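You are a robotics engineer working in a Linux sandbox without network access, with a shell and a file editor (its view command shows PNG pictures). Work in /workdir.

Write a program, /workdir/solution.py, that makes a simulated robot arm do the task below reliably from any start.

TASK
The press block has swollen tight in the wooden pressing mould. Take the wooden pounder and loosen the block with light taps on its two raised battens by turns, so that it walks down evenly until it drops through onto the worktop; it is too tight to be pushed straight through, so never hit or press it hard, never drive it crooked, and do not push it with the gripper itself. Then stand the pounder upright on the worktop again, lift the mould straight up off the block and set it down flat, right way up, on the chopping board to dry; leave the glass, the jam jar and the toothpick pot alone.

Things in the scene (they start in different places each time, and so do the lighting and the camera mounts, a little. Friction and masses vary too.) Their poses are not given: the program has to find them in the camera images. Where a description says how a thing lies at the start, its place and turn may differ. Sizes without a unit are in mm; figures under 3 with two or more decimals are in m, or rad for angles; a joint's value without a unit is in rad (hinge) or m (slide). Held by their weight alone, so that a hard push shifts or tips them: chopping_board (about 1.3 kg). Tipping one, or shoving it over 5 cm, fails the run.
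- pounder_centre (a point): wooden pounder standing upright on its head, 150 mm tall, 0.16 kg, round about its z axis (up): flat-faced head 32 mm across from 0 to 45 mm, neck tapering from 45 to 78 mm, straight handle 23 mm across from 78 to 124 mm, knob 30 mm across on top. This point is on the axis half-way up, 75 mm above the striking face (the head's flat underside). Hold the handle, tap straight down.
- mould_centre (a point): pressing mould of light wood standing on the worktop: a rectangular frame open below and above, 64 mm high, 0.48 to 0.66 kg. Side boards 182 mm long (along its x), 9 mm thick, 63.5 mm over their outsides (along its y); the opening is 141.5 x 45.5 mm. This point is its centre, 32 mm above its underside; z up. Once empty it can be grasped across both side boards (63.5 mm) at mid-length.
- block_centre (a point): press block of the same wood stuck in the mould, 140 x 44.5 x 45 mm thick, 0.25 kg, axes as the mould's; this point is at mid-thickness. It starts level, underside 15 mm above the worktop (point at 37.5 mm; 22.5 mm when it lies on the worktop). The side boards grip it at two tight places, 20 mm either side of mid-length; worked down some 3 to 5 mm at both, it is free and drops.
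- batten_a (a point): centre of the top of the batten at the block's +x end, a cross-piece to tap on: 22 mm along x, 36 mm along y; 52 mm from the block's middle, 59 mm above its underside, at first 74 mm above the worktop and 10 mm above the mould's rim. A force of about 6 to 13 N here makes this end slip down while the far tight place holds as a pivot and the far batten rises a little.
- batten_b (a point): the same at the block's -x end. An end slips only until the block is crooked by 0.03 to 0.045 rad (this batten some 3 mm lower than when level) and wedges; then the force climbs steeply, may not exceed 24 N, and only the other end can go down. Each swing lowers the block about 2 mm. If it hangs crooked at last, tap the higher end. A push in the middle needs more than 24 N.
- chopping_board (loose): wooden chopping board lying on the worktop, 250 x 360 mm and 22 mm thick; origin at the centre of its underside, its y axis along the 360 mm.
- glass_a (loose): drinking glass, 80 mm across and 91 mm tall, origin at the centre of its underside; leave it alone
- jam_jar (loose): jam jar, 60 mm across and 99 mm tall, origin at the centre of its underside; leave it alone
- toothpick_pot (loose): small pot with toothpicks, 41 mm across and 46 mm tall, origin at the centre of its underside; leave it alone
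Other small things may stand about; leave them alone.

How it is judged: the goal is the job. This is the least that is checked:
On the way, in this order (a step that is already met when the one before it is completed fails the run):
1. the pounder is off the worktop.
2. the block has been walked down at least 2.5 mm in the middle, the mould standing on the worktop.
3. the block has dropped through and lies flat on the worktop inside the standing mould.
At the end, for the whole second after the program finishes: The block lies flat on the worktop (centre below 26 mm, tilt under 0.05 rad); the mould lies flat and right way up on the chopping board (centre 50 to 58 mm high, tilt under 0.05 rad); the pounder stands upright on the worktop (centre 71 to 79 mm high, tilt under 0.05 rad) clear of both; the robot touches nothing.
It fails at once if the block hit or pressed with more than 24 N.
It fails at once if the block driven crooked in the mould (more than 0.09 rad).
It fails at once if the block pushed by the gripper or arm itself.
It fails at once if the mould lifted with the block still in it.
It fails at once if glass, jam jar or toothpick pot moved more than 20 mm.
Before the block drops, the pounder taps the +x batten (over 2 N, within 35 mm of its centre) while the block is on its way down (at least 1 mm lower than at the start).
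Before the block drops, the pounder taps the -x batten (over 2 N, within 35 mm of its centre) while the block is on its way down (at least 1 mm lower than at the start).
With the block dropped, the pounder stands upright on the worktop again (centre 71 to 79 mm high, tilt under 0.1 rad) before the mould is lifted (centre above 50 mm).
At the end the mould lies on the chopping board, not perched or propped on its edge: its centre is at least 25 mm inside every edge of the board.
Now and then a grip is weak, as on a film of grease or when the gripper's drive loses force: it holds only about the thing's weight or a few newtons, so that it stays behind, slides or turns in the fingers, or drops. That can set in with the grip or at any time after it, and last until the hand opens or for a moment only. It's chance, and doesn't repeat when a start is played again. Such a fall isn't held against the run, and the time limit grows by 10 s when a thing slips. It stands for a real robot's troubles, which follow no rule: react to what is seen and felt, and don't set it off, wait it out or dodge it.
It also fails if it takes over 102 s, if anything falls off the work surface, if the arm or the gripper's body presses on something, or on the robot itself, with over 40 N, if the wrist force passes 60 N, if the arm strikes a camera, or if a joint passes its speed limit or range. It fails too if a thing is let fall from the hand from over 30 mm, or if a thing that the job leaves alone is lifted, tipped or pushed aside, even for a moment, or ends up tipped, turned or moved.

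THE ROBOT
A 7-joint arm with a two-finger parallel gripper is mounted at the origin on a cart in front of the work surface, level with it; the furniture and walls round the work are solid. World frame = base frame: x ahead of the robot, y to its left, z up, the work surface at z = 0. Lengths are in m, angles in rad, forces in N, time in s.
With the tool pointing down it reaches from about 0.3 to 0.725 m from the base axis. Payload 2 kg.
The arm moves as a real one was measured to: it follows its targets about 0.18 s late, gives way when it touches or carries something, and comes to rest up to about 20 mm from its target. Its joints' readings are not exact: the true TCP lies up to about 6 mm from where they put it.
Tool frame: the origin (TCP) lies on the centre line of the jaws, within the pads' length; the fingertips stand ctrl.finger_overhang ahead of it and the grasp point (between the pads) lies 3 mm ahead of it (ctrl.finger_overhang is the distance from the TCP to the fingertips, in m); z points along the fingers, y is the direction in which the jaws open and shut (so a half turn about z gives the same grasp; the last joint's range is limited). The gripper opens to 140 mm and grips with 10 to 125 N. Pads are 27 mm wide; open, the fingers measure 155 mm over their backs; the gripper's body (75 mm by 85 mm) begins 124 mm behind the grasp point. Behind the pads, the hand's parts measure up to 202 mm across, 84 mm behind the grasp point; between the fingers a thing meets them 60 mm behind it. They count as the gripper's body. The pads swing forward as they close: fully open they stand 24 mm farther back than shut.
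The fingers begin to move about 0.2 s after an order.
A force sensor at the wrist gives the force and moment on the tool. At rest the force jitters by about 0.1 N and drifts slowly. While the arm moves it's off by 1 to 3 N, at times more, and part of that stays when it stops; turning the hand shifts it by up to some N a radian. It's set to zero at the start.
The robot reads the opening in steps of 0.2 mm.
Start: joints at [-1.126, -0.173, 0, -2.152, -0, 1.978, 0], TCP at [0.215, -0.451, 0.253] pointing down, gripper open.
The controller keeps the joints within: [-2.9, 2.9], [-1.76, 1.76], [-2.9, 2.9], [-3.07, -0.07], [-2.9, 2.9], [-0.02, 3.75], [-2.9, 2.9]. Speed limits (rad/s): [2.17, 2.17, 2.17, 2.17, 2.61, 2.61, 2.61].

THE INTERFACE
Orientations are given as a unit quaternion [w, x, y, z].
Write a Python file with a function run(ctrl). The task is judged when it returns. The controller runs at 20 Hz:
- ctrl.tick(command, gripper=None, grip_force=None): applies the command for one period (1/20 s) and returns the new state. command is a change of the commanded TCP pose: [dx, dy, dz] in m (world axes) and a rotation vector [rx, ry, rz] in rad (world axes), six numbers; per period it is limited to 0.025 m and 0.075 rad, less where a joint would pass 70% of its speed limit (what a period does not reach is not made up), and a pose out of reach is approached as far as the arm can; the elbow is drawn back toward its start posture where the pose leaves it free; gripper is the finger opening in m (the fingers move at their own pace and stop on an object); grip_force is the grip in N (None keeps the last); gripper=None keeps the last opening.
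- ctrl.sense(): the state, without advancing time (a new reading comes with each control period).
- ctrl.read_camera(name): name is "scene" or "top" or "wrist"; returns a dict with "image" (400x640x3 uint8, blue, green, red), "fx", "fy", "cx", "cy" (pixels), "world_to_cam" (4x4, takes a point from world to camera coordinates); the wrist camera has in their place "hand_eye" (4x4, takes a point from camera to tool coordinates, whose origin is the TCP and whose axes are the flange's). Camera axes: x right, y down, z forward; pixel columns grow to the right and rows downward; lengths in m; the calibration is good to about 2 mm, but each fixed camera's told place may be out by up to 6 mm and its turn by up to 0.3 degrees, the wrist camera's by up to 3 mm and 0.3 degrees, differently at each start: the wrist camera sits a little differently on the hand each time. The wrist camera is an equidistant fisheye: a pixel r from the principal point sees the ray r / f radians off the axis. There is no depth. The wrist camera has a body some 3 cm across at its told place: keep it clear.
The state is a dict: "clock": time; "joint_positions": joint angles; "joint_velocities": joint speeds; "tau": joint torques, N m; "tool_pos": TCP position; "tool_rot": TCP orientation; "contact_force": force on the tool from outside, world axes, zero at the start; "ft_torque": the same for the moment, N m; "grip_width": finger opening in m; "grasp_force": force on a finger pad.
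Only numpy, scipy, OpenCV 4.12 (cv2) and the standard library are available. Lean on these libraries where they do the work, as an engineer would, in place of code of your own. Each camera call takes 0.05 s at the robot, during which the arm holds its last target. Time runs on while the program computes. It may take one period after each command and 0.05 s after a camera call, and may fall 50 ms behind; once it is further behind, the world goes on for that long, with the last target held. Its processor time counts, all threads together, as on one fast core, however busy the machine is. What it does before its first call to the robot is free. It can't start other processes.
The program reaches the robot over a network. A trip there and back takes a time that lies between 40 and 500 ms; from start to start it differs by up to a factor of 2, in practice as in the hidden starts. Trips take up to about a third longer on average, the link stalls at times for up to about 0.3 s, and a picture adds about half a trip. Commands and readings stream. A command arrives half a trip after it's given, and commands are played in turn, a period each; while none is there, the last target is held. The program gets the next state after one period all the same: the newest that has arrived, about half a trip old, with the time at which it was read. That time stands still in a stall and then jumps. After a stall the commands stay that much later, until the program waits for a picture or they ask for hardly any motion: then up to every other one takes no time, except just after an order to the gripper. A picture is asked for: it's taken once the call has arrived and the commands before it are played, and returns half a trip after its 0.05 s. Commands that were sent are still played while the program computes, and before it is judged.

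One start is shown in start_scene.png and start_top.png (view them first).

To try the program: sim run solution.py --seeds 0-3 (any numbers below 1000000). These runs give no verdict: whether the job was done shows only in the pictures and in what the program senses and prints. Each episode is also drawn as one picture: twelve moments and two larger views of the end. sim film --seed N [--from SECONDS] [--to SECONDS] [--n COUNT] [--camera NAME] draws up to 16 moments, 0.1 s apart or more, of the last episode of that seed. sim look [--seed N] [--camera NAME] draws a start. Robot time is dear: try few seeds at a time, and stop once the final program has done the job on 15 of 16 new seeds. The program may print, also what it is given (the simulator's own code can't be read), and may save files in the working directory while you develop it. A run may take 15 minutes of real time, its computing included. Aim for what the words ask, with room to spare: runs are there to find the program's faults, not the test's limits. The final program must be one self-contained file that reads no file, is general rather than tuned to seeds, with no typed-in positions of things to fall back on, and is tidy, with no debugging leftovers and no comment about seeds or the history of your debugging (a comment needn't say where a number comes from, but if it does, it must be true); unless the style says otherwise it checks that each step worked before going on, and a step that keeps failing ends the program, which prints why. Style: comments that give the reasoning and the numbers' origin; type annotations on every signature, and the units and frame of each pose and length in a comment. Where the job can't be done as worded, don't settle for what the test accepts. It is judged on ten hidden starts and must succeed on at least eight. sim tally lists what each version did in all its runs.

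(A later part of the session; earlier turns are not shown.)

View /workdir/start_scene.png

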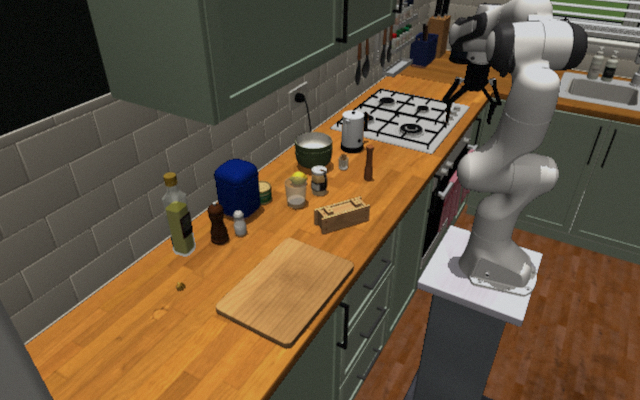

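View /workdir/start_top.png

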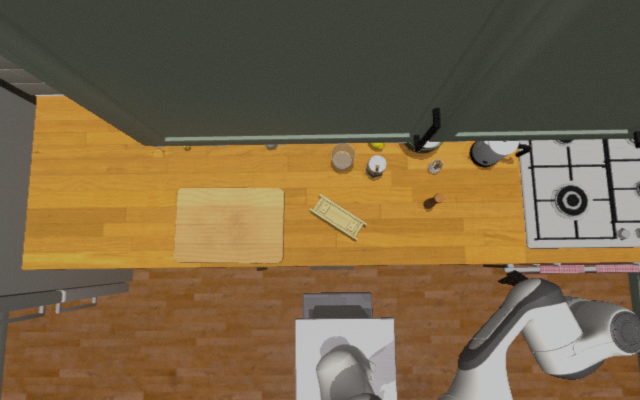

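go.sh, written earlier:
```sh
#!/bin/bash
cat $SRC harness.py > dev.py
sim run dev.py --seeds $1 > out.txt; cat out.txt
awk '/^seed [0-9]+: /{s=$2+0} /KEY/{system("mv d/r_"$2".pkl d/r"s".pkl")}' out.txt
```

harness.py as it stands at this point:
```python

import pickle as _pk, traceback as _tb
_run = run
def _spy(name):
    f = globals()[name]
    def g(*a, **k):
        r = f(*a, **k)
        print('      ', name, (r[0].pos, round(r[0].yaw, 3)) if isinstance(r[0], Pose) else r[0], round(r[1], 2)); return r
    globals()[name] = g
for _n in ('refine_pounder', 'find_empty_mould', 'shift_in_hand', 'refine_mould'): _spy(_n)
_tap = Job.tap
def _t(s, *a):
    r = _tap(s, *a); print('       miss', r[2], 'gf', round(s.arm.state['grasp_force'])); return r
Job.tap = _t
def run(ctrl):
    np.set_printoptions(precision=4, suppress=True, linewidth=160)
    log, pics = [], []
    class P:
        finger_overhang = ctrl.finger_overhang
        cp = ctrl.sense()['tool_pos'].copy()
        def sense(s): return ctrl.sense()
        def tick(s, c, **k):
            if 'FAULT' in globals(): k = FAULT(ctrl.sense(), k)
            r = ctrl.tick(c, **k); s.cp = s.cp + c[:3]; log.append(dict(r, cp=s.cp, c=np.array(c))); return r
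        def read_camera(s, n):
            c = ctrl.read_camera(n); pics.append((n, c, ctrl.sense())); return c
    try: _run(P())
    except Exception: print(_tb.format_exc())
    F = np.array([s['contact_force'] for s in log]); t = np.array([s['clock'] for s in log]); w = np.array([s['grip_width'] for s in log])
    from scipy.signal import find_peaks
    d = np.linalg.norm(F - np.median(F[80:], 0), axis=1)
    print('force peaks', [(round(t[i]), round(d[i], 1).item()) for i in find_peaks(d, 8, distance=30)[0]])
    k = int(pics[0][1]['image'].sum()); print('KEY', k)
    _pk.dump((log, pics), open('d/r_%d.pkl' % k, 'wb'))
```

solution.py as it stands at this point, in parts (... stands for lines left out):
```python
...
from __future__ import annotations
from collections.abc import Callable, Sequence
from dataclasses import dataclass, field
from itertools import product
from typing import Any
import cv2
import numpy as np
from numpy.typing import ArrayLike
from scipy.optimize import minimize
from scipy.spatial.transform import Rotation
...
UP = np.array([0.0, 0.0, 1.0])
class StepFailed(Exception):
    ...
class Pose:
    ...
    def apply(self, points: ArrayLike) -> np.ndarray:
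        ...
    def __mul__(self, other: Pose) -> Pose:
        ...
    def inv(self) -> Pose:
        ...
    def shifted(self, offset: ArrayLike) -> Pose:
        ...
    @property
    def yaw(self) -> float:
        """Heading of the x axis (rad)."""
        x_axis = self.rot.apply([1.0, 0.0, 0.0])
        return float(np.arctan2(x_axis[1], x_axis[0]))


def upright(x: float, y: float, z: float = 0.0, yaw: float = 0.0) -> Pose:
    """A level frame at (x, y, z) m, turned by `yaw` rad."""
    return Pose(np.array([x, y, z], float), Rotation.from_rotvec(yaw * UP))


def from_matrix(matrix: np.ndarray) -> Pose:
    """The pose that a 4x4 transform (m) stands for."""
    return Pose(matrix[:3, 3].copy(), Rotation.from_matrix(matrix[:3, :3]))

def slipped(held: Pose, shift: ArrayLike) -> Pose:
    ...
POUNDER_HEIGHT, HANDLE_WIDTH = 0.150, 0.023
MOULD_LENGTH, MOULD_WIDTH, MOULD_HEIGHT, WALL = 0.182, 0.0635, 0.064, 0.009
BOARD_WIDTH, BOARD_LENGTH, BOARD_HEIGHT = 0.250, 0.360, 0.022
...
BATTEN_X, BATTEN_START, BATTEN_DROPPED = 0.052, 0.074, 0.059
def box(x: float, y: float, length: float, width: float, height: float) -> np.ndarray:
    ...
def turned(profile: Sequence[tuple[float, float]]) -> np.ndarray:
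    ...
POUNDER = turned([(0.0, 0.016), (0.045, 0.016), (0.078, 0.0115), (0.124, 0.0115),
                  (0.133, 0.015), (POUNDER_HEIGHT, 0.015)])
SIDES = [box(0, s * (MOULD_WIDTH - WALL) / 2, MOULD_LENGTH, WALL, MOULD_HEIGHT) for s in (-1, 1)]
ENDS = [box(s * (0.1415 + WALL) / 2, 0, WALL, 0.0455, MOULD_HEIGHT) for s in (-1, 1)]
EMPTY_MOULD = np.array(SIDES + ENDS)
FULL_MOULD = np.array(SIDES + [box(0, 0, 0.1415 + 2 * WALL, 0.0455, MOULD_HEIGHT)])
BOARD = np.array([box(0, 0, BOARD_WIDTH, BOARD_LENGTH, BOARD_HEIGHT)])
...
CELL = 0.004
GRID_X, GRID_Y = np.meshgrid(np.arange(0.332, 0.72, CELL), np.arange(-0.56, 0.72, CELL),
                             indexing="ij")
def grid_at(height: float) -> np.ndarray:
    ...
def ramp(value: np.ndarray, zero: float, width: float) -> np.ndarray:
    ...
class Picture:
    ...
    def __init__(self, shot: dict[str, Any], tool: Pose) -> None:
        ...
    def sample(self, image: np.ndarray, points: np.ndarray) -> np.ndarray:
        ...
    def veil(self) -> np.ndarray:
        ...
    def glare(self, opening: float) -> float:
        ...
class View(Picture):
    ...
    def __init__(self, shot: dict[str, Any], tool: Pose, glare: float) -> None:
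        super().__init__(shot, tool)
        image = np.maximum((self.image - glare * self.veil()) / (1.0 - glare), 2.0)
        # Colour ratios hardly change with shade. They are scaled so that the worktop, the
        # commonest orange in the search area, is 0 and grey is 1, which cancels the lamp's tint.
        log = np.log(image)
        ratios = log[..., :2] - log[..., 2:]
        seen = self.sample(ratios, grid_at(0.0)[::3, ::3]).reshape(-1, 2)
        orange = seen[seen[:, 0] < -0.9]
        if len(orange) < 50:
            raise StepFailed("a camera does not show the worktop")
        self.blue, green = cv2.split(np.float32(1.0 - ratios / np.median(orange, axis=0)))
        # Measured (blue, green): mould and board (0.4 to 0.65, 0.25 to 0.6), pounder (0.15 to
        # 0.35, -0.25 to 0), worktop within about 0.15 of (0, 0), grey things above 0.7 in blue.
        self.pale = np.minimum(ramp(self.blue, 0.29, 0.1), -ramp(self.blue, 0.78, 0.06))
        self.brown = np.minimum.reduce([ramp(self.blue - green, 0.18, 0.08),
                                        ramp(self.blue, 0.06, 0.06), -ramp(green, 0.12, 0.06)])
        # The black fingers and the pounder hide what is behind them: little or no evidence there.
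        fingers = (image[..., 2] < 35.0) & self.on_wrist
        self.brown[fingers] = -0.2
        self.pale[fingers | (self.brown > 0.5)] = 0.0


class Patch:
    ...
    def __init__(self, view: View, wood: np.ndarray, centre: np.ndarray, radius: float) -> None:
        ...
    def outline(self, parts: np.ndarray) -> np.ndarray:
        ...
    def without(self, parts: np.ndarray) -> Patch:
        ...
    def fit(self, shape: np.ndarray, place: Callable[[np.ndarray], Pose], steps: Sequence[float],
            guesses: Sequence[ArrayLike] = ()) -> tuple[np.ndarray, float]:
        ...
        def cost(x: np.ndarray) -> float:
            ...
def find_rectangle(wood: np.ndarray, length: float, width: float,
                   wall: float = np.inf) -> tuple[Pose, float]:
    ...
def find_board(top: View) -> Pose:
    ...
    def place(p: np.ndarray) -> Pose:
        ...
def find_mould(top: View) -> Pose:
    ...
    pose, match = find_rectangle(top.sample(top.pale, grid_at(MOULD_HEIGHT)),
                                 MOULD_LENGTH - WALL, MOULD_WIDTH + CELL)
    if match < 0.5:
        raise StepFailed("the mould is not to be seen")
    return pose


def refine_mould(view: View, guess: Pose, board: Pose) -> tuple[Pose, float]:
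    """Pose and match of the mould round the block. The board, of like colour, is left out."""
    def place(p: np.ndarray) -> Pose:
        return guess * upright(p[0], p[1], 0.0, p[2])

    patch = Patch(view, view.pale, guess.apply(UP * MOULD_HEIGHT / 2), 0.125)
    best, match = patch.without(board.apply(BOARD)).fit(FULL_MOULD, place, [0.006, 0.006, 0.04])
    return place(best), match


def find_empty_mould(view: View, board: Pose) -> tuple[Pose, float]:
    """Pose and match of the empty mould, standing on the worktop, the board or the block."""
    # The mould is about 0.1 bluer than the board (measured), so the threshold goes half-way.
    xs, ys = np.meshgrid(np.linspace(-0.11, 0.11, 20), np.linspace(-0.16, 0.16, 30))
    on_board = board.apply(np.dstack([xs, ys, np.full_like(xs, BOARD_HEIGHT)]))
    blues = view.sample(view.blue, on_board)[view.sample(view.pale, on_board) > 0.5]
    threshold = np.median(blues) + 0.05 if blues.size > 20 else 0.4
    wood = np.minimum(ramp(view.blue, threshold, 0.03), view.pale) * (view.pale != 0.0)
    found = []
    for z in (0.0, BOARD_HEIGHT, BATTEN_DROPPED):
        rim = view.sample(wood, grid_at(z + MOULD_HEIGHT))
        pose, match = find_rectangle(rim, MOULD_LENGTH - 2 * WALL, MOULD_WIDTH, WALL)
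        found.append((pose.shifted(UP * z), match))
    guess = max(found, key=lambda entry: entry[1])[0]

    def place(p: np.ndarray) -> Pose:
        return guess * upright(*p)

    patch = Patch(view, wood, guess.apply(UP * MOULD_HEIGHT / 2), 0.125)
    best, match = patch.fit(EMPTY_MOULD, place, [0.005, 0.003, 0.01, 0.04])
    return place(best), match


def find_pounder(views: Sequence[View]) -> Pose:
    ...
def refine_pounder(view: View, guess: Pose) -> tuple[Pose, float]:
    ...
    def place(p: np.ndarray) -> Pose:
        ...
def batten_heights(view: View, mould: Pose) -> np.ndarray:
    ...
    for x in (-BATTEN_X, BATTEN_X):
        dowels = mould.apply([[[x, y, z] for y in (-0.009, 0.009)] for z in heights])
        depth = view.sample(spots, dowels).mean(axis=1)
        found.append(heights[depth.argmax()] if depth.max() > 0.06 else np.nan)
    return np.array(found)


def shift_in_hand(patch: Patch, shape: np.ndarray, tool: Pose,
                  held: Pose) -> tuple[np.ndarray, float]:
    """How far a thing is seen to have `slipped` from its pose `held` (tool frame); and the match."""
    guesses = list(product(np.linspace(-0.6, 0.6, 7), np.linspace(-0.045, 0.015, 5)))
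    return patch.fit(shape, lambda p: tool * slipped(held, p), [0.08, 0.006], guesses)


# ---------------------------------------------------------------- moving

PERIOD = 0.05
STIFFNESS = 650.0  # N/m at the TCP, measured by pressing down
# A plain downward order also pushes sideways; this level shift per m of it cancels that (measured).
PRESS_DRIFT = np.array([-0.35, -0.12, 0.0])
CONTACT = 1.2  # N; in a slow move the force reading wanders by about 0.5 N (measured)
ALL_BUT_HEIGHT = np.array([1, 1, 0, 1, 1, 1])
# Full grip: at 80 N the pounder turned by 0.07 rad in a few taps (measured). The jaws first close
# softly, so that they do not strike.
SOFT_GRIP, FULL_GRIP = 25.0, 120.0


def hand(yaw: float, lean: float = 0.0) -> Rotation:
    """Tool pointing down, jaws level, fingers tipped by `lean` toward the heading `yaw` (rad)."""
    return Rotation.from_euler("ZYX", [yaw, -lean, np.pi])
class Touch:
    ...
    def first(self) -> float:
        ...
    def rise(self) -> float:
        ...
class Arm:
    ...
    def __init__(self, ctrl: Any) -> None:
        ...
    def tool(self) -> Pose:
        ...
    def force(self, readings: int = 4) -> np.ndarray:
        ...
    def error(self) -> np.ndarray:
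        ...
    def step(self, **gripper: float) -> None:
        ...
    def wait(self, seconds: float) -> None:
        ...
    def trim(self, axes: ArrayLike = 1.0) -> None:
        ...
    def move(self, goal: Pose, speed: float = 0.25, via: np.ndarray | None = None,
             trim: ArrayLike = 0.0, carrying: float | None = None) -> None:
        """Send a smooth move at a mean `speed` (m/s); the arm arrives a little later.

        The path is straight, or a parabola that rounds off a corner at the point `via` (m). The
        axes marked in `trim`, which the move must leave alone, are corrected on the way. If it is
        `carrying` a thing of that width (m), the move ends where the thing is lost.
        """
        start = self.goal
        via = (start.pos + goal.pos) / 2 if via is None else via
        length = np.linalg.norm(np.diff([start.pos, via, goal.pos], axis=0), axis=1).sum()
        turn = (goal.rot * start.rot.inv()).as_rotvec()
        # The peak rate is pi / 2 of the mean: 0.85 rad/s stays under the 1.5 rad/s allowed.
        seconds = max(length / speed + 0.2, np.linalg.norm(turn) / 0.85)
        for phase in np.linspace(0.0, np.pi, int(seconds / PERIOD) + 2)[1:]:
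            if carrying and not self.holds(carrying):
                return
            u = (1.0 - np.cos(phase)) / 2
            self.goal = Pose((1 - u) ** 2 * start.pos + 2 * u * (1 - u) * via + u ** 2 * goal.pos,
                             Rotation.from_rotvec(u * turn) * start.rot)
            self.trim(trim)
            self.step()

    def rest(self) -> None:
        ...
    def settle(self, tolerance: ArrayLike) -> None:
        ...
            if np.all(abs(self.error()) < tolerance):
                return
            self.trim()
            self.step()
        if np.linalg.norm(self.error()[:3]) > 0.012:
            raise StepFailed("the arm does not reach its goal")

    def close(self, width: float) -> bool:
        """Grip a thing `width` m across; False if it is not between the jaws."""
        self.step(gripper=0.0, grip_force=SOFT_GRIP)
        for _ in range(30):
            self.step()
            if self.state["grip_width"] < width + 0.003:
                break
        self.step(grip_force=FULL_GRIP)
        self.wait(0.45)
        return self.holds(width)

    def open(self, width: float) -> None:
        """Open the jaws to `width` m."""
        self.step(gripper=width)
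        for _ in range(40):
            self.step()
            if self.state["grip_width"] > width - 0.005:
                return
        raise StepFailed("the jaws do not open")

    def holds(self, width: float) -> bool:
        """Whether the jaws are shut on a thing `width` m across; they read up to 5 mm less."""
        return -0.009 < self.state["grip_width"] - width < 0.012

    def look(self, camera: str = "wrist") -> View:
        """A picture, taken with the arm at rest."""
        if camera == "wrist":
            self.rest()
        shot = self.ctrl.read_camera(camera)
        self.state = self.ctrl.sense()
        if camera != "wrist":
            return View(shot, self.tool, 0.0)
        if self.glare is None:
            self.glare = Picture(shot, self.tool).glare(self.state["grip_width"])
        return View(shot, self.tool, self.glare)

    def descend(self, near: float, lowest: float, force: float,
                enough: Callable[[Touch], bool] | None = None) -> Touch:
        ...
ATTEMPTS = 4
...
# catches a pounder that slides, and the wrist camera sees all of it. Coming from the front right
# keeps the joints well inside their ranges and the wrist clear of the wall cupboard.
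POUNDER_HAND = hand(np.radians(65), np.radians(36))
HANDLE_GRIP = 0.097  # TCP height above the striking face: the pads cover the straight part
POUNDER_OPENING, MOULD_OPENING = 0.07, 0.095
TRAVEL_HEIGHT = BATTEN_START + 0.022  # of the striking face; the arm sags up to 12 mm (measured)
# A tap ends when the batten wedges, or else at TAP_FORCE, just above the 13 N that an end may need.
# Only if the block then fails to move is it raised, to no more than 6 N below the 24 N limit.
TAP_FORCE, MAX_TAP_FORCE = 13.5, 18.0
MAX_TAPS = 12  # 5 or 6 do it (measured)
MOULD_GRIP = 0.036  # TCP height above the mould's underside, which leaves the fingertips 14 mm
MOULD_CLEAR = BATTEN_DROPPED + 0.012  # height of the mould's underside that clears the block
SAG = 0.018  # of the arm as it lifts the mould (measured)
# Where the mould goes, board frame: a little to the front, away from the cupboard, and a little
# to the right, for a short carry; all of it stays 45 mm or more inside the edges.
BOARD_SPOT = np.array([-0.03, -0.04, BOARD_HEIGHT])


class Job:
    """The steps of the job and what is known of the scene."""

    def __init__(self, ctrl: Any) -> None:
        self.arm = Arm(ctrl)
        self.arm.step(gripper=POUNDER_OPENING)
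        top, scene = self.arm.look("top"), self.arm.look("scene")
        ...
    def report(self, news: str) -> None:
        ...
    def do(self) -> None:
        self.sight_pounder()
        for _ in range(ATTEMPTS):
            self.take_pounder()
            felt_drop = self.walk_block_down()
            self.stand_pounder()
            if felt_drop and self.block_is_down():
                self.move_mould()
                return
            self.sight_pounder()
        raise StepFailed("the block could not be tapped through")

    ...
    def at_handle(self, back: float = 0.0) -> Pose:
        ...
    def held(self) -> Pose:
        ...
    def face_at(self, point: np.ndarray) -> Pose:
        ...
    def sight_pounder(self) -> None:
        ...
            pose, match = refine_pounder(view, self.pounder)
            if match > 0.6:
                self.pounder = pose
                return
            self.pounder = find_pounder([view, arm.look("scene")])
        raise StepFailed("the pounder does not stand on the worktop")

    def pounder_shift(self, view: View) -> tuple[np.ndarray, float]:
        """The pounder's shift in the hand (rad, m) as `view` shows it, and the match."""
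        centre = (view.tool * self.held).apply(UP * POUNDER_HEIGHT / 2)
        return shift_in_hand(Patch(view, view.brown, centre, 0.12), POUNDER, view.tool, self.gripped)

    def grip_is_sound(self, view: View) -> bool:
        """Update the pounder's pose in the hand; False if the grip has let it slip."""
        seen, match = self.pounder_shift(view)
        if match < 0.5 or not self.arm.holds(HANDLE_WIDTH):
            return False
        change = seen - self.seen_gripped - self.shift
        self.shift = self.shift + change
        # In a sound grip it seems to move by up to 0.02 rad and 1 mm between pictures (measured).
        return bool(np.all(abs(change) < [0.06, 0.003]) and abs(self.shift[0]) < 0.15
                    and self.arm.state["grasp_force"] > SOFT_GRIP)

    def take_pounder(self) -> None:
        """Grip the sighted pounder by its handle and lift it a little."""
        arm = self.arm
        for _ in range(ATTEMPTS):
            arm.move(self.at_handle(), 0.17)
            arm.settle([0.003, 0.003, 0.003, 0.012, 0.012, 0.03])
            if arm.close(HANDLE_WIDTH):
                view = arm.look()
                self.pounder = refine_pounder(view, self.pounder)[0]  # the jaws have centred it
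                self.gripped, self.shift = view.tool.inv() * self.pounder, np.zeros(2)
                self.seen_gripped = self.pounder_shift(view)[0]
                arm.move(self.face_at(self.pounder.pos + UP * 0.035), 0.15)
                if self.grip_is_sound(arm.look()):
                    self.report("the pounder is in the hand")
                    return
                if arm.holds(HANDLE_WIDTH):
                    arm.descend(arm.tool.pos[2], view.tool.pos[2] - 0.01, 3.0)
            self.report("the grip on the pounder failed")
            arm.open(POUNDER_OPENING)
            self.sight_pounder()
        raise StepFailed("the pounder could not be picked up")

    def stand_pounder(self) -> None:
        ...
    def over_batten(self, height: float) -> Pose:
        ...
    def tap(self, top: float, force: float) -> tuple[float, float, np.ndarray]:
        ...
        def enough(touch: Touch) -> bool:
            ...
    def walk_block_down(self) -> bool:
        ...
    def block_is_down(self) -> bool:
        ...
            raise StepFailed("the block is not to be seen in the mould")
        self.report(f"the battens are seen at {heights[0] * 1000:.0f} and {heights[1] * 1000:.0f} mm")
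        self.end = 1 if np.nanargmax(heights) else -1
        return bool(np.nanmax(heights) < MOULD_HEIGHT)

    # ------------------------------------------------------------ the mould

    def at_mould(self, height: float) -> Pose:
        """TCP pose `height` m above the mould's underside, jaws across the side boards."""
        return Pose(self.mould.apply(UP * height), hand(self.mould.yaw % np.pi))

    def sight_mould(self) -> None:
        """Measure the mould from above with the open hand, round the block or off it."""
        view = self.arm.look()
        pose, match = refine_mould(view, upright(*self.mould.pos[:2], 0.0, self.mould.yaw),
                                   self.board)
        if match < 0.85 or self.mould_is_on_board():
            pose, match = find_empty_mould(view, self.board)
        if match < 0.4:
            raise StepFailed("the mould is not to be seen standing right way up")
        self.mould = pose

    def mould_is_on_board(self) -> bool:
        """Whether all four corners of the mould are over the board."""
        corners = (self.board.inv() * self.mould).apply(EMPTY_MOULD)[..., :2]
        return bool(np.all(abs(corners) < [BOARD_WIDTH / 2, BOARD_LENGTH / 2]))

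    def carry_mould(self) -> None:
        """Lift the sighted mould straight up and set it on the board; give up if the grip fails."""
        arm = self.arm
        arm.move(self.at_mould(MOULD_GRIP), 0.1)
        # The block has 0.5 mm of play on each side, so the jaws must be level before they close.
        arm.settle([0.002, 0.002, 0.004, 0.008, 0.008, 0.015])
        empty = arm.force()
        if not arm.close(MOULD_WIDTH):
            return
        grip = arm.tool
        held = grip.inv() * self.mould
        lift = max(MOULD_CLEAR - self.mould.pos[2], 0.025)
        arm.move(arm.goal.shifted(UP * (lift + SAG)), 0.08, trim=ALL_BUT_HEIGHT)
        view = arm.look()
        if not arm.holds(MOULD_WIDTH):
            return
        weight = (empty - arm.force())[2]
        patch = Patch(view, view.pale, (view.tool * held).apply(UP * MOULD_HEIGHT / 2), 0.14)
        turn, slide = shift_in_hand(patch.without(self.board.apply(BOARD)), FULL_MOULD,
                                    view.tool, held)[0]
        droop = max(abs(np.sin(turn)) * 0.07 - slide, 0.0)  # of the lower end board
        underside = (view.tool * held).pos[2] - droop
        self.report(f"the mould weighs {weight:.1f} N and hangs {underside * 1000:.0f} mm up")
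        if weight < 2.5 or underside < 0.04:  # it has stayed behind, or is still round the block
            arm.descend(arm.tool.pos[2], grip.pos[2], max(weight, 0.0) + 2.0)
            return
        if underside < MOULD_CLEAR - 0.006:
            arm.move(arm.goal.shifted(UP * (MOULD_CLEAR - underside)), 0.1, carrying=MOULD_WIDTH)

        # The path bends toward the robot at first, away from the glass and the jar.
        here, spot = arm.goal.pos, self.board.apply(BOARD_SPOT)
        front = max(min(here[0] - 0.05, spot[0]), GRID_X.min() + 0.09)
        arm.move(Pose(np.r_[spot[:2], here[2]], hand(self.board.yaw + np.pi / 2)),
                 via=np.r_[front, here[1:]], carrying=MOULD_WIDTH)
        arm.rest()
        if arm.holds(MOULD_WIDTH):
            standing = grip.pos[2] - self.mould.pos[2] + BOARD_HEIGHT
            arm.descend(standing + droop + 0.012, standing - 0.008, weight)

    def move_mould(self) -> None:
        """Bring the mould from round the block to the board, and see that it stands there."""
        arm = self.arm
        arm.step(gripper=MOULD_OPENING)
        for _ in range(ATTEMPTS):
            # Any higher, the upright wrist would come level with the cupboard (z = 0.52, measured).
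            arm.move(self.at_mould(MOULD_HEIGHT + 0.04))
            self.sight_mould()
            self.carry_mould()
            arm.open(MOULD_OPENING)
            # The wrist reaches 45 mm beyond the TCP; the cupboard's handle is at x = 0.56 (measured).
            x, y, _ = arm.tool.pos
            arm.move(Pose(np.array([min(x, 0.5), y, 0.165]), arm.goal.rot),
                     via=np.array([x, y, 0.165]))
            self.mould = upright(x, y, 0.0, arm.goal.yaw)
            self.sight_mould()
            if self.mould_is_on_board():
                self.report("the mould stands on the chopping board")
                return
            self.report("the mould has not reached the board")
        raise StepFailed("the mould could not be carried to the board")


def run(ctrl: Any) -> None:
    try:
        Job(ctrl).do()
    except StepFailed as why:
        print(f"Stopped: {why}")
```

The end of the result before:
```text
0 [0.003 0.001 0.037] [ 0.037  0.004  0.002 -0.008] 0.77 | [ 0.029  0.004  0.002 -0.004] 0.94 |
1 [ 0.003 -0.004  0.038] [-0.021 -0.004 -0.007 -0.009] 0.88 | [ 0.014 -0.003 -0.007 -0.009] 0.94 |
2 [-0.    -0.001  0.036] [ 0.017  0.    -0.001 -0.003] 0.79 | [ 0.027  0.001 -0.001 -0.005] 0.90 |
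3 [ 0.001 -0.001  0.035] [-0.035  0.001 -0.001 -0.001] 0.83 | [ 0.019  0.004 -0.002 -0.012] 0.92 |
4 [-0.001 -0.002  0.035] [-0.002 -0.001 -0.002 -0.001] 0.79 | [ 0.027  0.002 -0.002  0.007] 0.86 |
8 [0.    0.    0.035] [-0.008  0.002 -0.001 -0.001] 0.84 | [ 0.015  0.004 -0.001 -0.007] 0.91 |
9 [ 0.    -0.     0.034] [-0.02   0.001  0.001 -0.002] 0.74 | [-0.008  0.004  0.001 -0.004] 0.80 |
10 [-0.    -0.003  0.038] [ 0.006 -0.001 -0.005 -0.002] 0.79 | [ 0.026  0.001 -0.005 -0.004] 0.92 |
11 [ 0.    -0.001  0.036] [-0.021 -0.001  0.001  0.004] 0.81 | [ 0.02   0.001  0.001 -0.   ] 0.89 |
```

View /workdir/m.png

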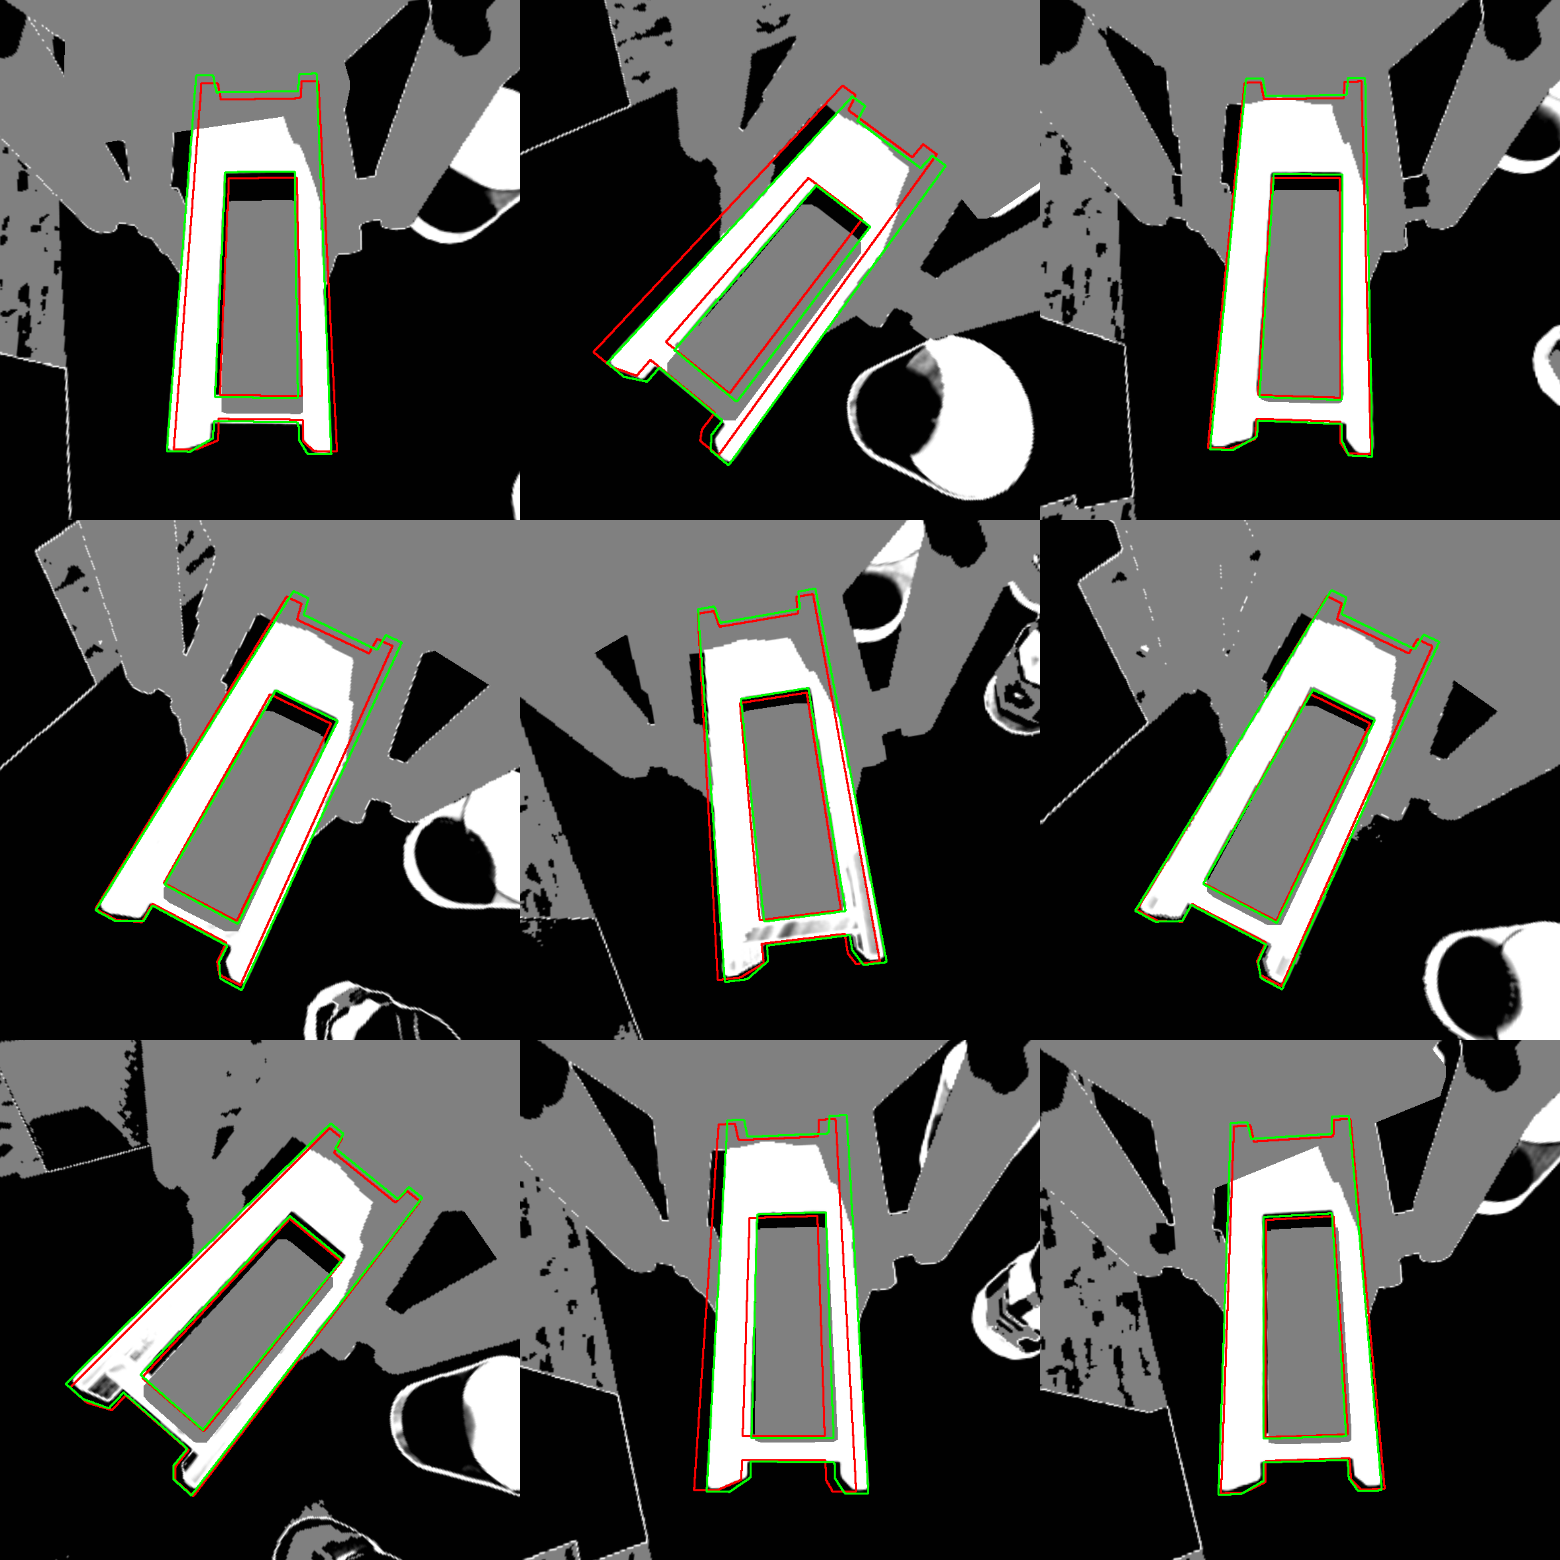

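```bash
cd /workdir; python3 - <<'E'
s=open('solution.py').read()
def rep(a,b):
    global s
    assert s.count(a)==1,a
    s=s.replace(a,b)
def between(a,b,new):
    global s
    i=s.index(a);j=s.index(b,i);s=s[:i]+new+s[j:]
rep('''def upright(x: float, y: float, z: float = 0.0, yaw: float = 0.0) -> Pose:
    """A level frame at (x, y, z) m, turned by `yaw` rad."""
    return Pose(np.array([x, y, z], float), Rotation.from_rotvec(yaw * UP))
''','''def frame(x: float, y: float, z: float = 0.0, yaw: float = 0.0, pitch: float = 0.0) -> Pose:
    """A frame at (x, y, z) m, turned by `yaw` and then tipped about its y axis by `pitch` (rad)."""
    return Pose(np.array([x, y, z], float), Rotation.from_euler("ZY", [yaw, pitch]))
''')
s=s.replace('upright(','frame(')
rep('''    return Pose(np.zeros(3), Rotation.from_rotvec([0.0, turn, 0.0])) * held * frame(0, 0, slide)''','''    return frame(0, 0, pitch=turn) * held * frame(0, 0, slide)''')
rep("-ramp(self.blue, 0.78, 0.06))","-ramp(self.blue, 0.84, 0.06))")
rep("grey things above 0.7 in blue","grey things near 1 in blue")
between('def refine_mould','def find_empty_mould','''def refine_mould(view: View, guess: Pose, board: Pose, perched: bool = False) -> tuple[Pose, float]:
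    """Pose and match of the mould round the block, or `perched` on it at any height and pitch.

    The board, being of like colour, is left out.
    """
    def place(p: np.ndarray) -> Pose:
        return guess * frame(p[0], p[1], p[3], p[2], p[4]) if perched else guess * frame(
            p[0], p[1], 0.0, p[2])

    patch = Patch(view, view.pale, guess.apply(UP * MOULD_HEIGHT / 2), 0.14)
    steps = [0.006, 0.006, 0.04] + ([0.015, 0.1] if perched else [])
    best, match = patch.without(board.apply(BOARD)).fit(FULL_MOULD, place, steps)
    return place(best), match


''')
rep('''        return guess * frame(p[0], p[1], p[3], p[2], p[4]) if perched else guess * frame(
            p[0], p[1], 0.0, p[2])
''','''        z, pitch = p[3:] if perched else (0.0, 0.0)
        return guess * frame(p[0], p[1], z, p[2], pitch)
''')
rep('''    best, match = patch.fit(EMPTY_MOULD, place, [0.005, 0.003, 0.01, 0.04])
    return place(best), match''','''    best, match = patch.fit(EMPTY_MOULD, place, [0.005, 0.003, 0.01, 0.04, 0.06])
    # A fit that sinks into the worktop has shrunk onto something smaller, such as the block.
    return place(best), match if place(best).pos[2] > -0.015 else 0.0''')
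between('def shift_in_hand','# ---------------------------------------------------------------- moving','''# Starting points (rad, m) for finding how a thing has `slipped`.
SLIPS = list(product(np.linspace(-0.6, 0.6, 7), np.linspace(-0.045, 0.015, 5)))


def pounder_shift(view: View, held: Pose) -> tuple[np.ndarray, float]:
    """How far (rad, m) the pounder has `slipped` from its pose `held` (tool frame); and the match."""
    patch = Patch(view, view.brown, (view.tool * held).apply(UP * POUNDER_HEIGHT / 2), 0.13)
    return patch.fit(POUNDER, lambda p: view.tool * slipped(held, p), [0.08, 0.006], SLIPS)


def mould_in_hand(view: View, held: Pose, board: Pose) -> Pose:
    """The mould's pose in the tool frame, given the pose `held` in which the jaws closed on it."""
    def in_hand(p: np.ndarray) -> Pose:
        return slipped(held, p[:2]) * frame(0.0, p[2], 0.0, p[3])  # the jaws have centred it

    patch = Patch(view, view.pale, (view.tool * held).apply(UP * MOULD_HEIGHT / 2), 0.14)
    return in_hand(patch.without(board.apply(BOARD)).fit(
        FULL_MOULD, lambda p: view.tool * in_hand(p), [0.08, 0.006, 0.003, 0.02],
        [(*slip, 0.0, 0.0) for slip in SLIPS])[0])


''')
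rep('''        # The peak rate is pi / 2 of the mean: 0.85 rad/s stays under the 1.5 rad/s allowed.
        seconds = max(length / speed + 0.2, np.linalg.norm(turn) / 0.85)''','''        # A mean 0.7 rad/s keeps the wrist joints under 70% of their speed limit (measured).
        seconds = max(length / speed + 0.2, np.linalg.norm(turn) / 0.7)''')
between('    def close(self','    def open(self','''    def close(self, width: float) -> bool:
        """Grip a thing `width` m across; False if it is not there or the grip has no force."""
        for opening in np.arange(width + 0.018, width - 0.004, -0.003):
            self.step(gripper=opening, grip_force=SOFT_GRIP)
        self.step(gripper=0.0, grip_force=FULL_GRIP)
        self.wait(0.4)
        for _ in range(20):
            if self.grips_firmly():
                return self.holds(width)
            self.step()
        return False

''')
rep('''    def look(self''','''    def grips_firmly(self) -> bool:
        """Whether the pads press as ordered: a full grip reads 100 to 120 N (measured)."""
        return self.state["grasp_force"] > FULL_GRIP / 2

    def look(self''')
rep("The jaws first close\n# softly, so that they do not strike.","The jaws first close\n# slowly and softly, so that they do not strike.")
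rep('''no more than 6 N below the 24 N limit.
TAP_FORCE, MAX_TAP_FORCE = 13.5, 18.0''','''a value that leaves room below the 24 N
# limit for the overshoot (up to 4 N, measured).
TAP_FORCE, MAX_TAP_FORCE = 13.5, 16.5''')
rep('''            if felt_drop and self.block_is_down():
                self.move_mould()
                return
            self.sight_pounder()
''','''            if felt_drop:
                if self.block_is_down():
                    self.move_mould()
                    return
                self.sight_pounder()
''')
between('    def pounder_shift(self','    def grip_is_sound','')
rep("seen, match = self.pounder_shift(view)","seen, match = pounder_shift(view, self.gripped)")
rep("self.pounder_shift(view)[0]","pounder_shift(view, self.gripped)[0]")
rep('''self.arm.state["grasp_force"] > SOFT_GRIP)''','self.arm.grips_firmly())')
between('    def at_mould','def run(','''    def at_mould(self, height: float) -> Pose:
        """TCP pose `height` m above the mould's underside, square to it, jaws across its sides."""
        return self.mould * Pose(UP * height, hand(0.0))

    def sight_mould(self, disturbed: bool) -> None:
        """Measure the mould from above the open hand; a `disturbed` one may be off the block."""
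        view = self.arm.look()
        level = frame(*self.mould.pos[:2], 0.0, self.mould.yaw)
        pose, match = refine_mould(view, level, self.board, perched=disturbed)
        if disturbed and match < 0.85:
            pose, match = find_empty_mould(view, self.board)
        elif disturbed and pose.pos[2] < 0.012:  # not perched: a level fit is more exact
            pose, match = refine_mould(view, frame(*pose.pos[:2], 0.0, pose.yaw), self.board)
        if match < 0.35:
            raise StepFailed("the mould is not to be seen standing right way up")
        self.mould = pose

    def mould_is_on_board(self) -> bool:
        """Whether all four corners of the mould are over the board."""
        corners = (self.board.inv() * self.mould).apply(EMPTY_MOULD)[..., :2]
        return bool(np.all(abs(corners) < [BOARD_WIDTH / 2, BOARD_LENGTH / 2]))

    def lift_mould(self) -> tuple[Pose, float] | None:
        """Grip the sighted mould and lift it straight up clear of the block.

        Returns its pose in the tool frame and its weight (N), or None if the grip fails.
        """
        arm = self.arm
        arm.move(self.at_mould(MOULD_GRIP), 0.1)
        # The block has 0.5 mm of play on each side, so the jaws must be level before they close.
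        arm.settle([0.002, 0.002, 0.004, 0.008, 0.008, 0.015])
        empty = arm.force()
        if not arm.close(MOULD_WIDTH):
            return None
        grip = arm.tool
        lift = max(MOULD_CLEAR - lowest_point(self.mould), 0.02)
        arm.move(arm.goal.shifted(UP * (lift + SAG)), 0.08, trim=ALL_BUT_HEIGHT)
        view = arm.look()
        if not arm.holds(MOULD_WIDTH):
            return None
        weight = (empty - arm.force())[2]
        held = mould_in_hand(view, grip.inv() * self.mould, self.board)
        underside = lowest_point(view.tool * held)
        self.report(f"the mould weighs {weight:.1f} N and hangs {underside * 1000:.0f} mm up")
        if weight < 2.5 or underside < 0.035:  # it has stayed behind, or is still round the block
            arm.descend(arm.tool.pos[2], grip.pos[2], max(weight, 0.0) + 2.0)
            return None
        if underside < MOULD_CLEAR - 0.006:
            arm.move(arm.goal.shifted(UP * (MOULD_CLEAR - underside)), 0.1, carrying=MOULD_WIDTH)
        return held, weight

    def set_mould_down(self, held: Pose, weight: float) -> bool:
        """Carry the mould (`held`, tool frame; `weight` N) to the board; False if it is lost."""
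        arm = self.arm
        # The path bends toward the robot at first, away from the glass and the jar, but keeps the
        # mould over the worktop.
        here, spot = arm.goal.pos, self.board.apply(BOARD_SPOT)
        front = max(min(here[0] - 0.05, spot[0]), GRID_X.min() + MOULD_LENGTH / 2)
        arm.move(Pose(np.r_[spot[:2], here[2]], hand(self.board.yaw + np.pi / 2)),
                 via=np.r_[front, here[1:]], carrying=MOULD_WIDTH)
        arm.rest()
        if not arm.holds(MOULD_WIDTH):
            return False
        gap = lowest_point(arm.tool * held) - BOARD_HEIGHT
        # A weak grip may have let it slide since it was seen: then feel the whole way down.
        near = arm.tool.pos[2] - (gap - 0.01 if arm.grips_firmly() else 0.0)
        touch = arm.descend(near, BOARD_HEIGHT + MOULD_GRIP - 0.01, weight)
        return touch.firm and arm.holds(MOULD_WIDTH)

    def move_mould(self) -> None:
        """Bring the mould from round the block to the board, and see that it stands there."""
        arm = self.arm
        arm.step(gripper=MOULD_OPENING)
        for attempt in range(ATTEMPTS):
            # Any higher, the upright wrist would come level with the cupboard (z = 0.52, measured).
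            arm.move(self.at_mould(MOULD_HEIGHT + 0.04))
            self.sight_mould(disturbed=attempt > 0)
            lifted = self.lift_mould()
            felt_board = lifted is not None and self.set_mould_down(*lifted)
            arm.open(MOULD_OPENING)
            # The wrist reaches 45 mm beyond the TCP; the cupboard's handle is at x = 0.56 (measured).
            x, y, _ = arm.tool.pos
            self.mould = frame(x, y, 0.0, arm.goal.yaw)
            arm.move(Pose(np.array([min(x, 0.5), y, 0.165]), hand(arm.goal.yaw)),
                     via=np.array([x, y, 0.165]))
            self.sight_mould(disturbed=True)
            if self.mould_is_on_board():
                self.report("the mould stands on the chopping board")
                return
            if felt_board:
                raise StepFailed("the mould was set down on the board but is not seen there")
            self.report("the grip on the mould failed")
        raise StepFailed("the mould could not be carried to the board")


''')
rep('''class Job:''','''def lowest_point(mould: Pose) -> float:
    """Height (m) of the lowest corner of the mould in that pose."""
    return float(mould.apply(FULL_MOULD)[..., 2].min())


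class Job:''')
open('solution.py','w').write(s)
h=open('harness.py').read()
h=h.replace("'shift_in_hand', ","'pounder_shift', ").replace("round(r[0].yaw, 3))","r[0].rot.as_euler('ZYX')[:2])")
open('harness.py','w').write(h)
E
cat > faultA.py <<'E'

# dev only: drop the mould part-way through the carry; first pounder grip opens during the lift
_S={'n':0,'t':None,'p':0}
def FAULT(s,k):
    p=s['tool_pos'];held=.055<s['grip_width']<.066 and s['grasp_force']>50
    if _S['p']==0 and s['grasp_force']>50 and s['grip_width']<.03 and p[2]>.101:
        _S['p']=1;print('FAULT pounder',s['clock']);return {'gripper':.036}
    if held and _S['n']==0 and p[1]>DROP_Y:
        _S['n']=1;print('FAULT mould',s['clock'],p);return {'gripper':.08}
    return k
DROP_Y=.16
E
SRC="solution.py faultA.py" ./go.sh 5-6 | grep -v -e miss -e pounder_shift
```

```text
seed 5: ran (70.55 s, 1.62 s of it while the program computed)
  peaks (forces smoothed over 0.04 s; joint_speed as a share of its limit): {'wrist_N': 16.03, 'joint_speed': 0.64}
  printed:
           refine_pounder (array([ 0.4313, -0.255 ,  0.    ]), array([0., 0.])) 0.81
           refine_pounder (array([ 0.4365, -0.2525,  0.    ]), array([0., 0.])) 0.82
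    FAULT pounder 8.7833
      9.5 s  the grip on the pounder failed
           refine_pounder (array([ 0.4376, -0.2601,  0.    ]), array([0., 0.])) 0.8
           refine_pounder (array([ 0.4396, -0.2583,  0.    ]), array([0., 0.])) 0.83
     15.4 s  the pounder is in the hand
           refine_mould (array([0.523 , 0.0167, 0.    ]), array([1.1611, 0.    ])) 0.95
     21.8 s  tap on batten b: from 74.5 to 70.8 mm, let go at 14 N
     26.0 s  tap on batten a: from 76.1 to 70.6 mm, let go at 12 N
           refine_mould (array([0.5229, 0.0161, 0.    ]), array([1.1589, 0.    ])) 0.95
     30.5 s  tap on batten b: from 74.5 to 68.0 mm, let go at 14 N
     34.7 s  tap on batten a: from 74.5 to 66.0 mm, let go at 9 N
           refine_mould (array([0.523, 0.017, 0.   ]), array([1.1604, 0.    ])) 0.95
     39.1 s  tap on batten b: from 70.3 to 63.0 mm, let go at 10 N
     43.0 s  tap on batten a: from 60.8 to 59.7 mm, let go at 4 N
           refine_pounder (array([ 0.4433, -0.2587,  0.    ]), array([0., 0.])) 0.8
     51.4 s  the pounder stands on the worktop
           refine_mould (array([0.5229, 0.0163, 0.    ]), array([1.1609, 0.    ])) 0.97
     54.8 s  the battens are seen at 61 and 59 mm
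           refine_mould (array([0.5265, 0.0185, 0.    ]), array([1.1596, 0.    ])) 0.97
     63.6 s  the mould weighs 4.3 N and hangs 68 mm up
    FAULT mould 65.1667 [0.4818 0.1715 0.1138]
           refine_mould (array([0.4867, 0.381 , 0.    ]), array([1.6476, 0.    ])) 0.0
           find_empty_mould (array([0.4704, 0.3674, 0.0203]), array([1.5637, 0.0002])) 0.76
     68.9 s  the mould stands on the chopping board
    force peaks [(22, 14.1), (26, 15.1), (31, 16.7), (35, 14.2), (40, 14.3), (49, 9.1)]
    KEY 80773828
seed 6: ran (74.16 s, 1.57 s of it while the program computed)
  peaks (forces smoothed over 0.04 s; joint_speed as a share of its limit): {'wrist_N': 14.51, 'joint_speed': 0.45}
  printed:
           refine_pounder (array([ 0.4803, -0.3038,  0.    ]), array([0., 0.])) 0.79
           refine_pounder (array([ 0.4837, -0.3039,  0.    ]), array([0., 0.])) 0.86
    FAULT pounder 9.225
      9.8 s  the grip on the pounder failed
           refine_pounder (array([ 0.4857, -0.3137,  0.    ]), array([0., 0.])) 0.77
           refine_pounder (array([ 0.4868, -0.3111,  0.    ]), array([0., 0.])) 0.86
     16.2 s  the pounder is in the hand
           refine_mould (array([0.448 , 0.0359, 0.    ]), array([1.4904, 0.    ])) 0.97
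     22.8 s  tap on batten b: from 74.4 to 71.7 mm, let go at 13 N
     27.1 s  tap on batten a: from 75.5 to 71.1 mm, let go at 12 N
           refine_mould (array([0.4485, 0.0349, 0.    ]), array([1.4918, 0.    ])) 0.97
     31.5 s  tap on batten b: from 74.0 to 68.5 mm, let go at 13 N
     35.5 s  tap on batten a: from 74.4 to 66.5 mm, let go at 9 N
           refine_mould (array([0.4487, 0.035 , 0.    ]), array([1.4866, 0.    ])) 0.97
     39.8 s  tap on batten b: from 69.6 to 63.4 mm, let go at 8 N
     43.8 s  tap on batten a: from 60.8 to 59.9 mm, let go at 6 N
           refine_pounder (array([ 0.4906, -0.3122,  0.    ]), array([0., 0.])) 0.78
     52.8 s  the pounder stands on the worktop
           refine_mould (array([0.4479, 0.0349, 0.    ]), array([1.4897, 0.    ])) 0.98
     56.6 s  the battens are seen at 60 and 60 mm
           refine_mould (array([0.451, 0.038, 0.   ]), array([1.4909, 0.    ])) 0.98
     67.0 s  the mould weighs 5.1 N and hangs 76 mm up
    FAULT mould 68.4333 [0.4282 0.1735 0.1153]
           refine_mould (array([0.4395, 0.3657, 0.    ]), array([1.5286, 0.    ])) 0.0
           find_empty_mould (array([0.4414, 0.3611, 0.0267]), array([ 1.3987, -0.0305])) 0.83
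     72.5 s  the mould stands on the chopping board
    force peaks [(23, 12.6), (27, 13.9), (32, 14.9), (36, 11.3), (40, 10.7), (65, 8.4)]
    KEY 74823841
seed 5 drawn, picture: /workdir/pics/film_45_5.png
seed 6 drawn, picture: /workdir/pics/film_45_6.png
2 run
```

```bash
cd /workdir; cat > faultB.py <<'E'

# dev only: drop the mould just as the carry starts
_S={'n':0,'y':None}
def FAULT(s,k):
    p=s['tool_pos'];held=.055<s['grip_width']<.066 and s['grasp_force']>50
    if held and _S['y'] is None:_S['y']=p[1]
    if held and _S['n']==0 and p[1]>_S['y']+.008 and p[2]>.09:
        _S['n']=1;print('FAULT mould',s['clock'],p);return {'gripper':.085}
    return k
E
SRC="solution.py faultB.py" ./go.sh 12-14 | grep -v -e miss -e pounder_shift -e refine_pounder
```

```text
seed 12: ran (76.38 s, 1.64 s of it while the program computed)
  peaks (forces smoothed over 0.04 s; joint_speed as a share of its limit): {'wrist_N': 15.02, 'joint_speed': 0.63}
  printed:
      9.1 s  the pounder is in the hand
           refine_mould (array([0.4748, 0.0457, 0.    ]), array([1.1487, 0.    ])) 0.96
     15.6 s  tap on batten b: from 75.9 to 71.1 mm, let go at 14 N
     19.7 s  tap on batten a: from 75.9 to 71.0 mm, let go at 12 N
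           refine_mould (array([0.4748, 0.0457, 0.    ]), array([1.153, 0.   ])) 0.96
     23.8 s  tap on batten b: from 75.2 to 68.8 mm, let go at 13 N
     27.6 s  tap on batten a: from 74.1 to 66.7 mm, let go at 9 N
           refine_mould (array([0.4752, 0.0453, 0.    ]), array([1.153, 0.   ])) 0.96
     31.6 s  tap on batten b: from 70.3 to 63.7 mm, let go at 7 N
     35.8 s  tap on batten a: from 61.5 to 59.9 mm, let go at 9 N
     44.2 s  the pounder stands on the worktop
           refine_mould (array([0.4745, 0.0451, 0.    ]), array([1.1498, 0.    ])) 0.98
     47.4 s  the battens are seen at 62 and 61 mm
           refine_mould (array([0.4787, 0.0486, 0.    ]), array([1.1497, 0.    ])) 0.98
     57.3 s  the mould weighs 4.7 N and hangs 74 mm up
    FAULT mould 58.075 [0.4727 0.0569 0.1083]
           refine_mould (array([0.4011, 0.1952, 0.022 ]), array([ 1.1101, -0.266 ])) 0.97
     60.5 s  the grip on the mould failed
           refine_mould (array([0.3774, 0.1401, 0.0086]), array([1.119 , 0.1819])) 0.98
           refine_mould (array([0.379 , 0.1416, 0.    ]), array([1.1362, 0.    ])) 0.96
     68.1 s  the mould weighs 4.9 N and hangs 59 mm up
           refine_mould (array([0.4775, 0.345 , 0.    ]), array([1.4195, 0.    ])) 0.0
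           find_empty_mould (array([0.4771, 0.3544, 0.0187]), array([1.4502, 0.5238])) 0.83
     74.7 s  the mould stands on the chopping board
    force peaks [(16, 13.0), (20, 13.5), (24, 15.5), (28, 11.8), (32, 10.4), (36, 11.0), (42, 8.7)]
    KEY 82820865
seed 13: ran (73.83 s, 1.48 s of it while the program computed)
  peaks (forces smoothed over 0.04 s; joint_speed as a share of its limit): {'wrist_N': 16.84, 'joint_speed': 0.66}
  printed:
      9.4 s  the pounder is in the hand
           refine_mould (array([0.5166, 0.0237, 0.    ]), array([1.1103, 0.    ])) 0.97
     15.6 s  tap on batten b: from 75.4 to 71.4 mm, let go at 14 N
     20.3 s  tap on batten a: from 77.3 to 70.9 mm, let go at 13 N
           refine_mould (array([0.5165, 0.0234, 0.    ]), array([1.1138, 0.    ])) 0.96
     25.3 s  tap on batten b: from 75.1 to 67.1 mm, let go at 14 N
     29.5 s  tap on batten a: from 72.2 to 65.7 mm, let go at 7 N
           refine_mould (array([0.5165, 0.0241, 0.    ]), array([1.1152, 0.    ])) 0.97
     33.7 s  tap on batten b: from 70.1 to 59.5 mm, let go at 9 N
     42.0 s  the pounder stands on the worktop
           refine_mould (array([0.5166, 0.0237, 0.    ]), array([1.1103, 0.    ])) 0.98
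     45.3 s  the battens are seen at 62 and 61 mm
           refine_mould (array([0.521 , 0.0268, 0.    ]), array([1.1094, 0.    ])) 0.98
     54.4 s  the mould weighs 4.7 N and hangs 75 mm up
    FAULT mould 55.4083 [0.5121 0.0366 0.1085]
           refine_mould (array([0.4906, 0.2909, 0.031 ]), array([ 1.3982, -0.0859])) 0.25
           find_empty_mould (array([0.4603, 0.1468, 0.0142]), array([ 1.3201, -0.0583])) 0.79
     58.5 s  the grip on the mould failed
           refine_mould (array([0.4593, 0.1421, 0.0117]), array([ 1.321, -0.011])) 0.0
           find_empty_mould (array([0.461 , 0.1505, 0.0129]), array([ 1.3206, -0.1596])) 0.62
     65.1 s  the mould weighs 4.5 N and hangs 79 mm up
           refine_mould (array([0.4785, 0.3695, 0.    ]), array([1.4453, 0.    ])) 0.0
           find_empty_mould (array([0.4776, 0.3724, 0.0207]), array([ 1.448 , -0.0331])) 0.25
    Stopped: the mould is not to be seen standing right way up
    force peaks [(16, 16.9), (21, 15.8), (26, 17.1), (30, 11.0), (34, 12.3), (63, 10.5)]
    KEY 84482961
seed 14: ran (85.6 s, 1.93 s of it while the program computed)
  peaks (forces smoothed over 0.04 s; joint_speed as a share of its limit): {'wrist_N': 15.87, 'joint_speed': 0.44}
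  printed:
     11.0 s  the grip on the pounder failed
     17.0 s  the pounder is in the hand
           refine_mould (array([0.5073, 0.0124, 0.    ]), array([2.0465, 0.    ])) 0.98
     23.2 s  tap on batten b: from 75.5 to 71.6 mm, let go at 12 N
     28.4 s  tap on batten a: from 77.2 to 70.4 mm, let go at 13 N
           refine_mould (array([0.5075, 0.0122, 0.    ]), array([2.0435, 0.    ])) 0.98
     33.3 s  tap on batten b: from 74.7 to 68.2 mm, let go at 13 N
     37.5 s  tap on batten a: from 72.8 to 65.9 mm, let go at 9 N
           refine_mould (array([0.508 , 0.0125, 0.    ]), array([2.045, 0.   ])) 0.98
     41.4 s  tap on batten b: from 70.1 to 63.2 mm, let go at 8 N
     45.3 s  tap on batten a: from 60.9 to 59.8 mm, let go at 5 N
     53.7 s  the pounder stands on the worktop
           refine_mould (array([0.5074, 0.0122, 0.    ]), array([2.0436, 0.    ])) 0.98
     57.3 s  the battens are seen at 62 and 61 mm
           refine_mould (array([0.5089, 0.013 , 0.    ]), array([2.0458, 0.    ])) 0.98
     65.8 s  the mould weighs 4.6 N and hangs 74 mm up
    FAULT mould 67.0167 [0.4987 0.0239 0.1089]
           refine_mould (array([0.453 , 0.3073, 0.0056]), array([1.6736, 0.0261])) 0.17
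           find_empty_mould (array([0.4714, 0.1631, 0.0012]), array([1.7451, 0.0279])) 0.82
     71.1 s  the grip on the mould failed
           refine_mould (array([0.4732, 0.1512, 0.0063]), array([ 1.752 , -0.1286])) 0.14
           find_empty_mould (array([0.4707, 0.165 , 0.0031]), array([ 1.7443, -0.0213])) 0.84
     77.5 s  the mould weighs 4.5 N and hangs 76 mm up
           refine_mould (array([0.4956, 0.4082, 0.    ]), array([1.5164, 0.    ])) 0.0
           find_empty_mould (array([0.4971, 0.4096, 0.0251]), array([ 1.5386, -0.0071])) 0.87
     84.0 s  the mould stands on the chopping board
    force peaks [(23, 12.9), (29, 14.4), (34, 16.4), (38, 11.5), (42, 10.1), (52, 8.8), (76, 27.5)]
    KEY 87778137
seed 12 drawn, picture: /workdir/pics/film_48_12.png
seed 13 drawn, picture: /workdir/pics/film_48_13.png
seed 14 drawn, picture: /workdir/pics/film_48_14.png
3 run
```

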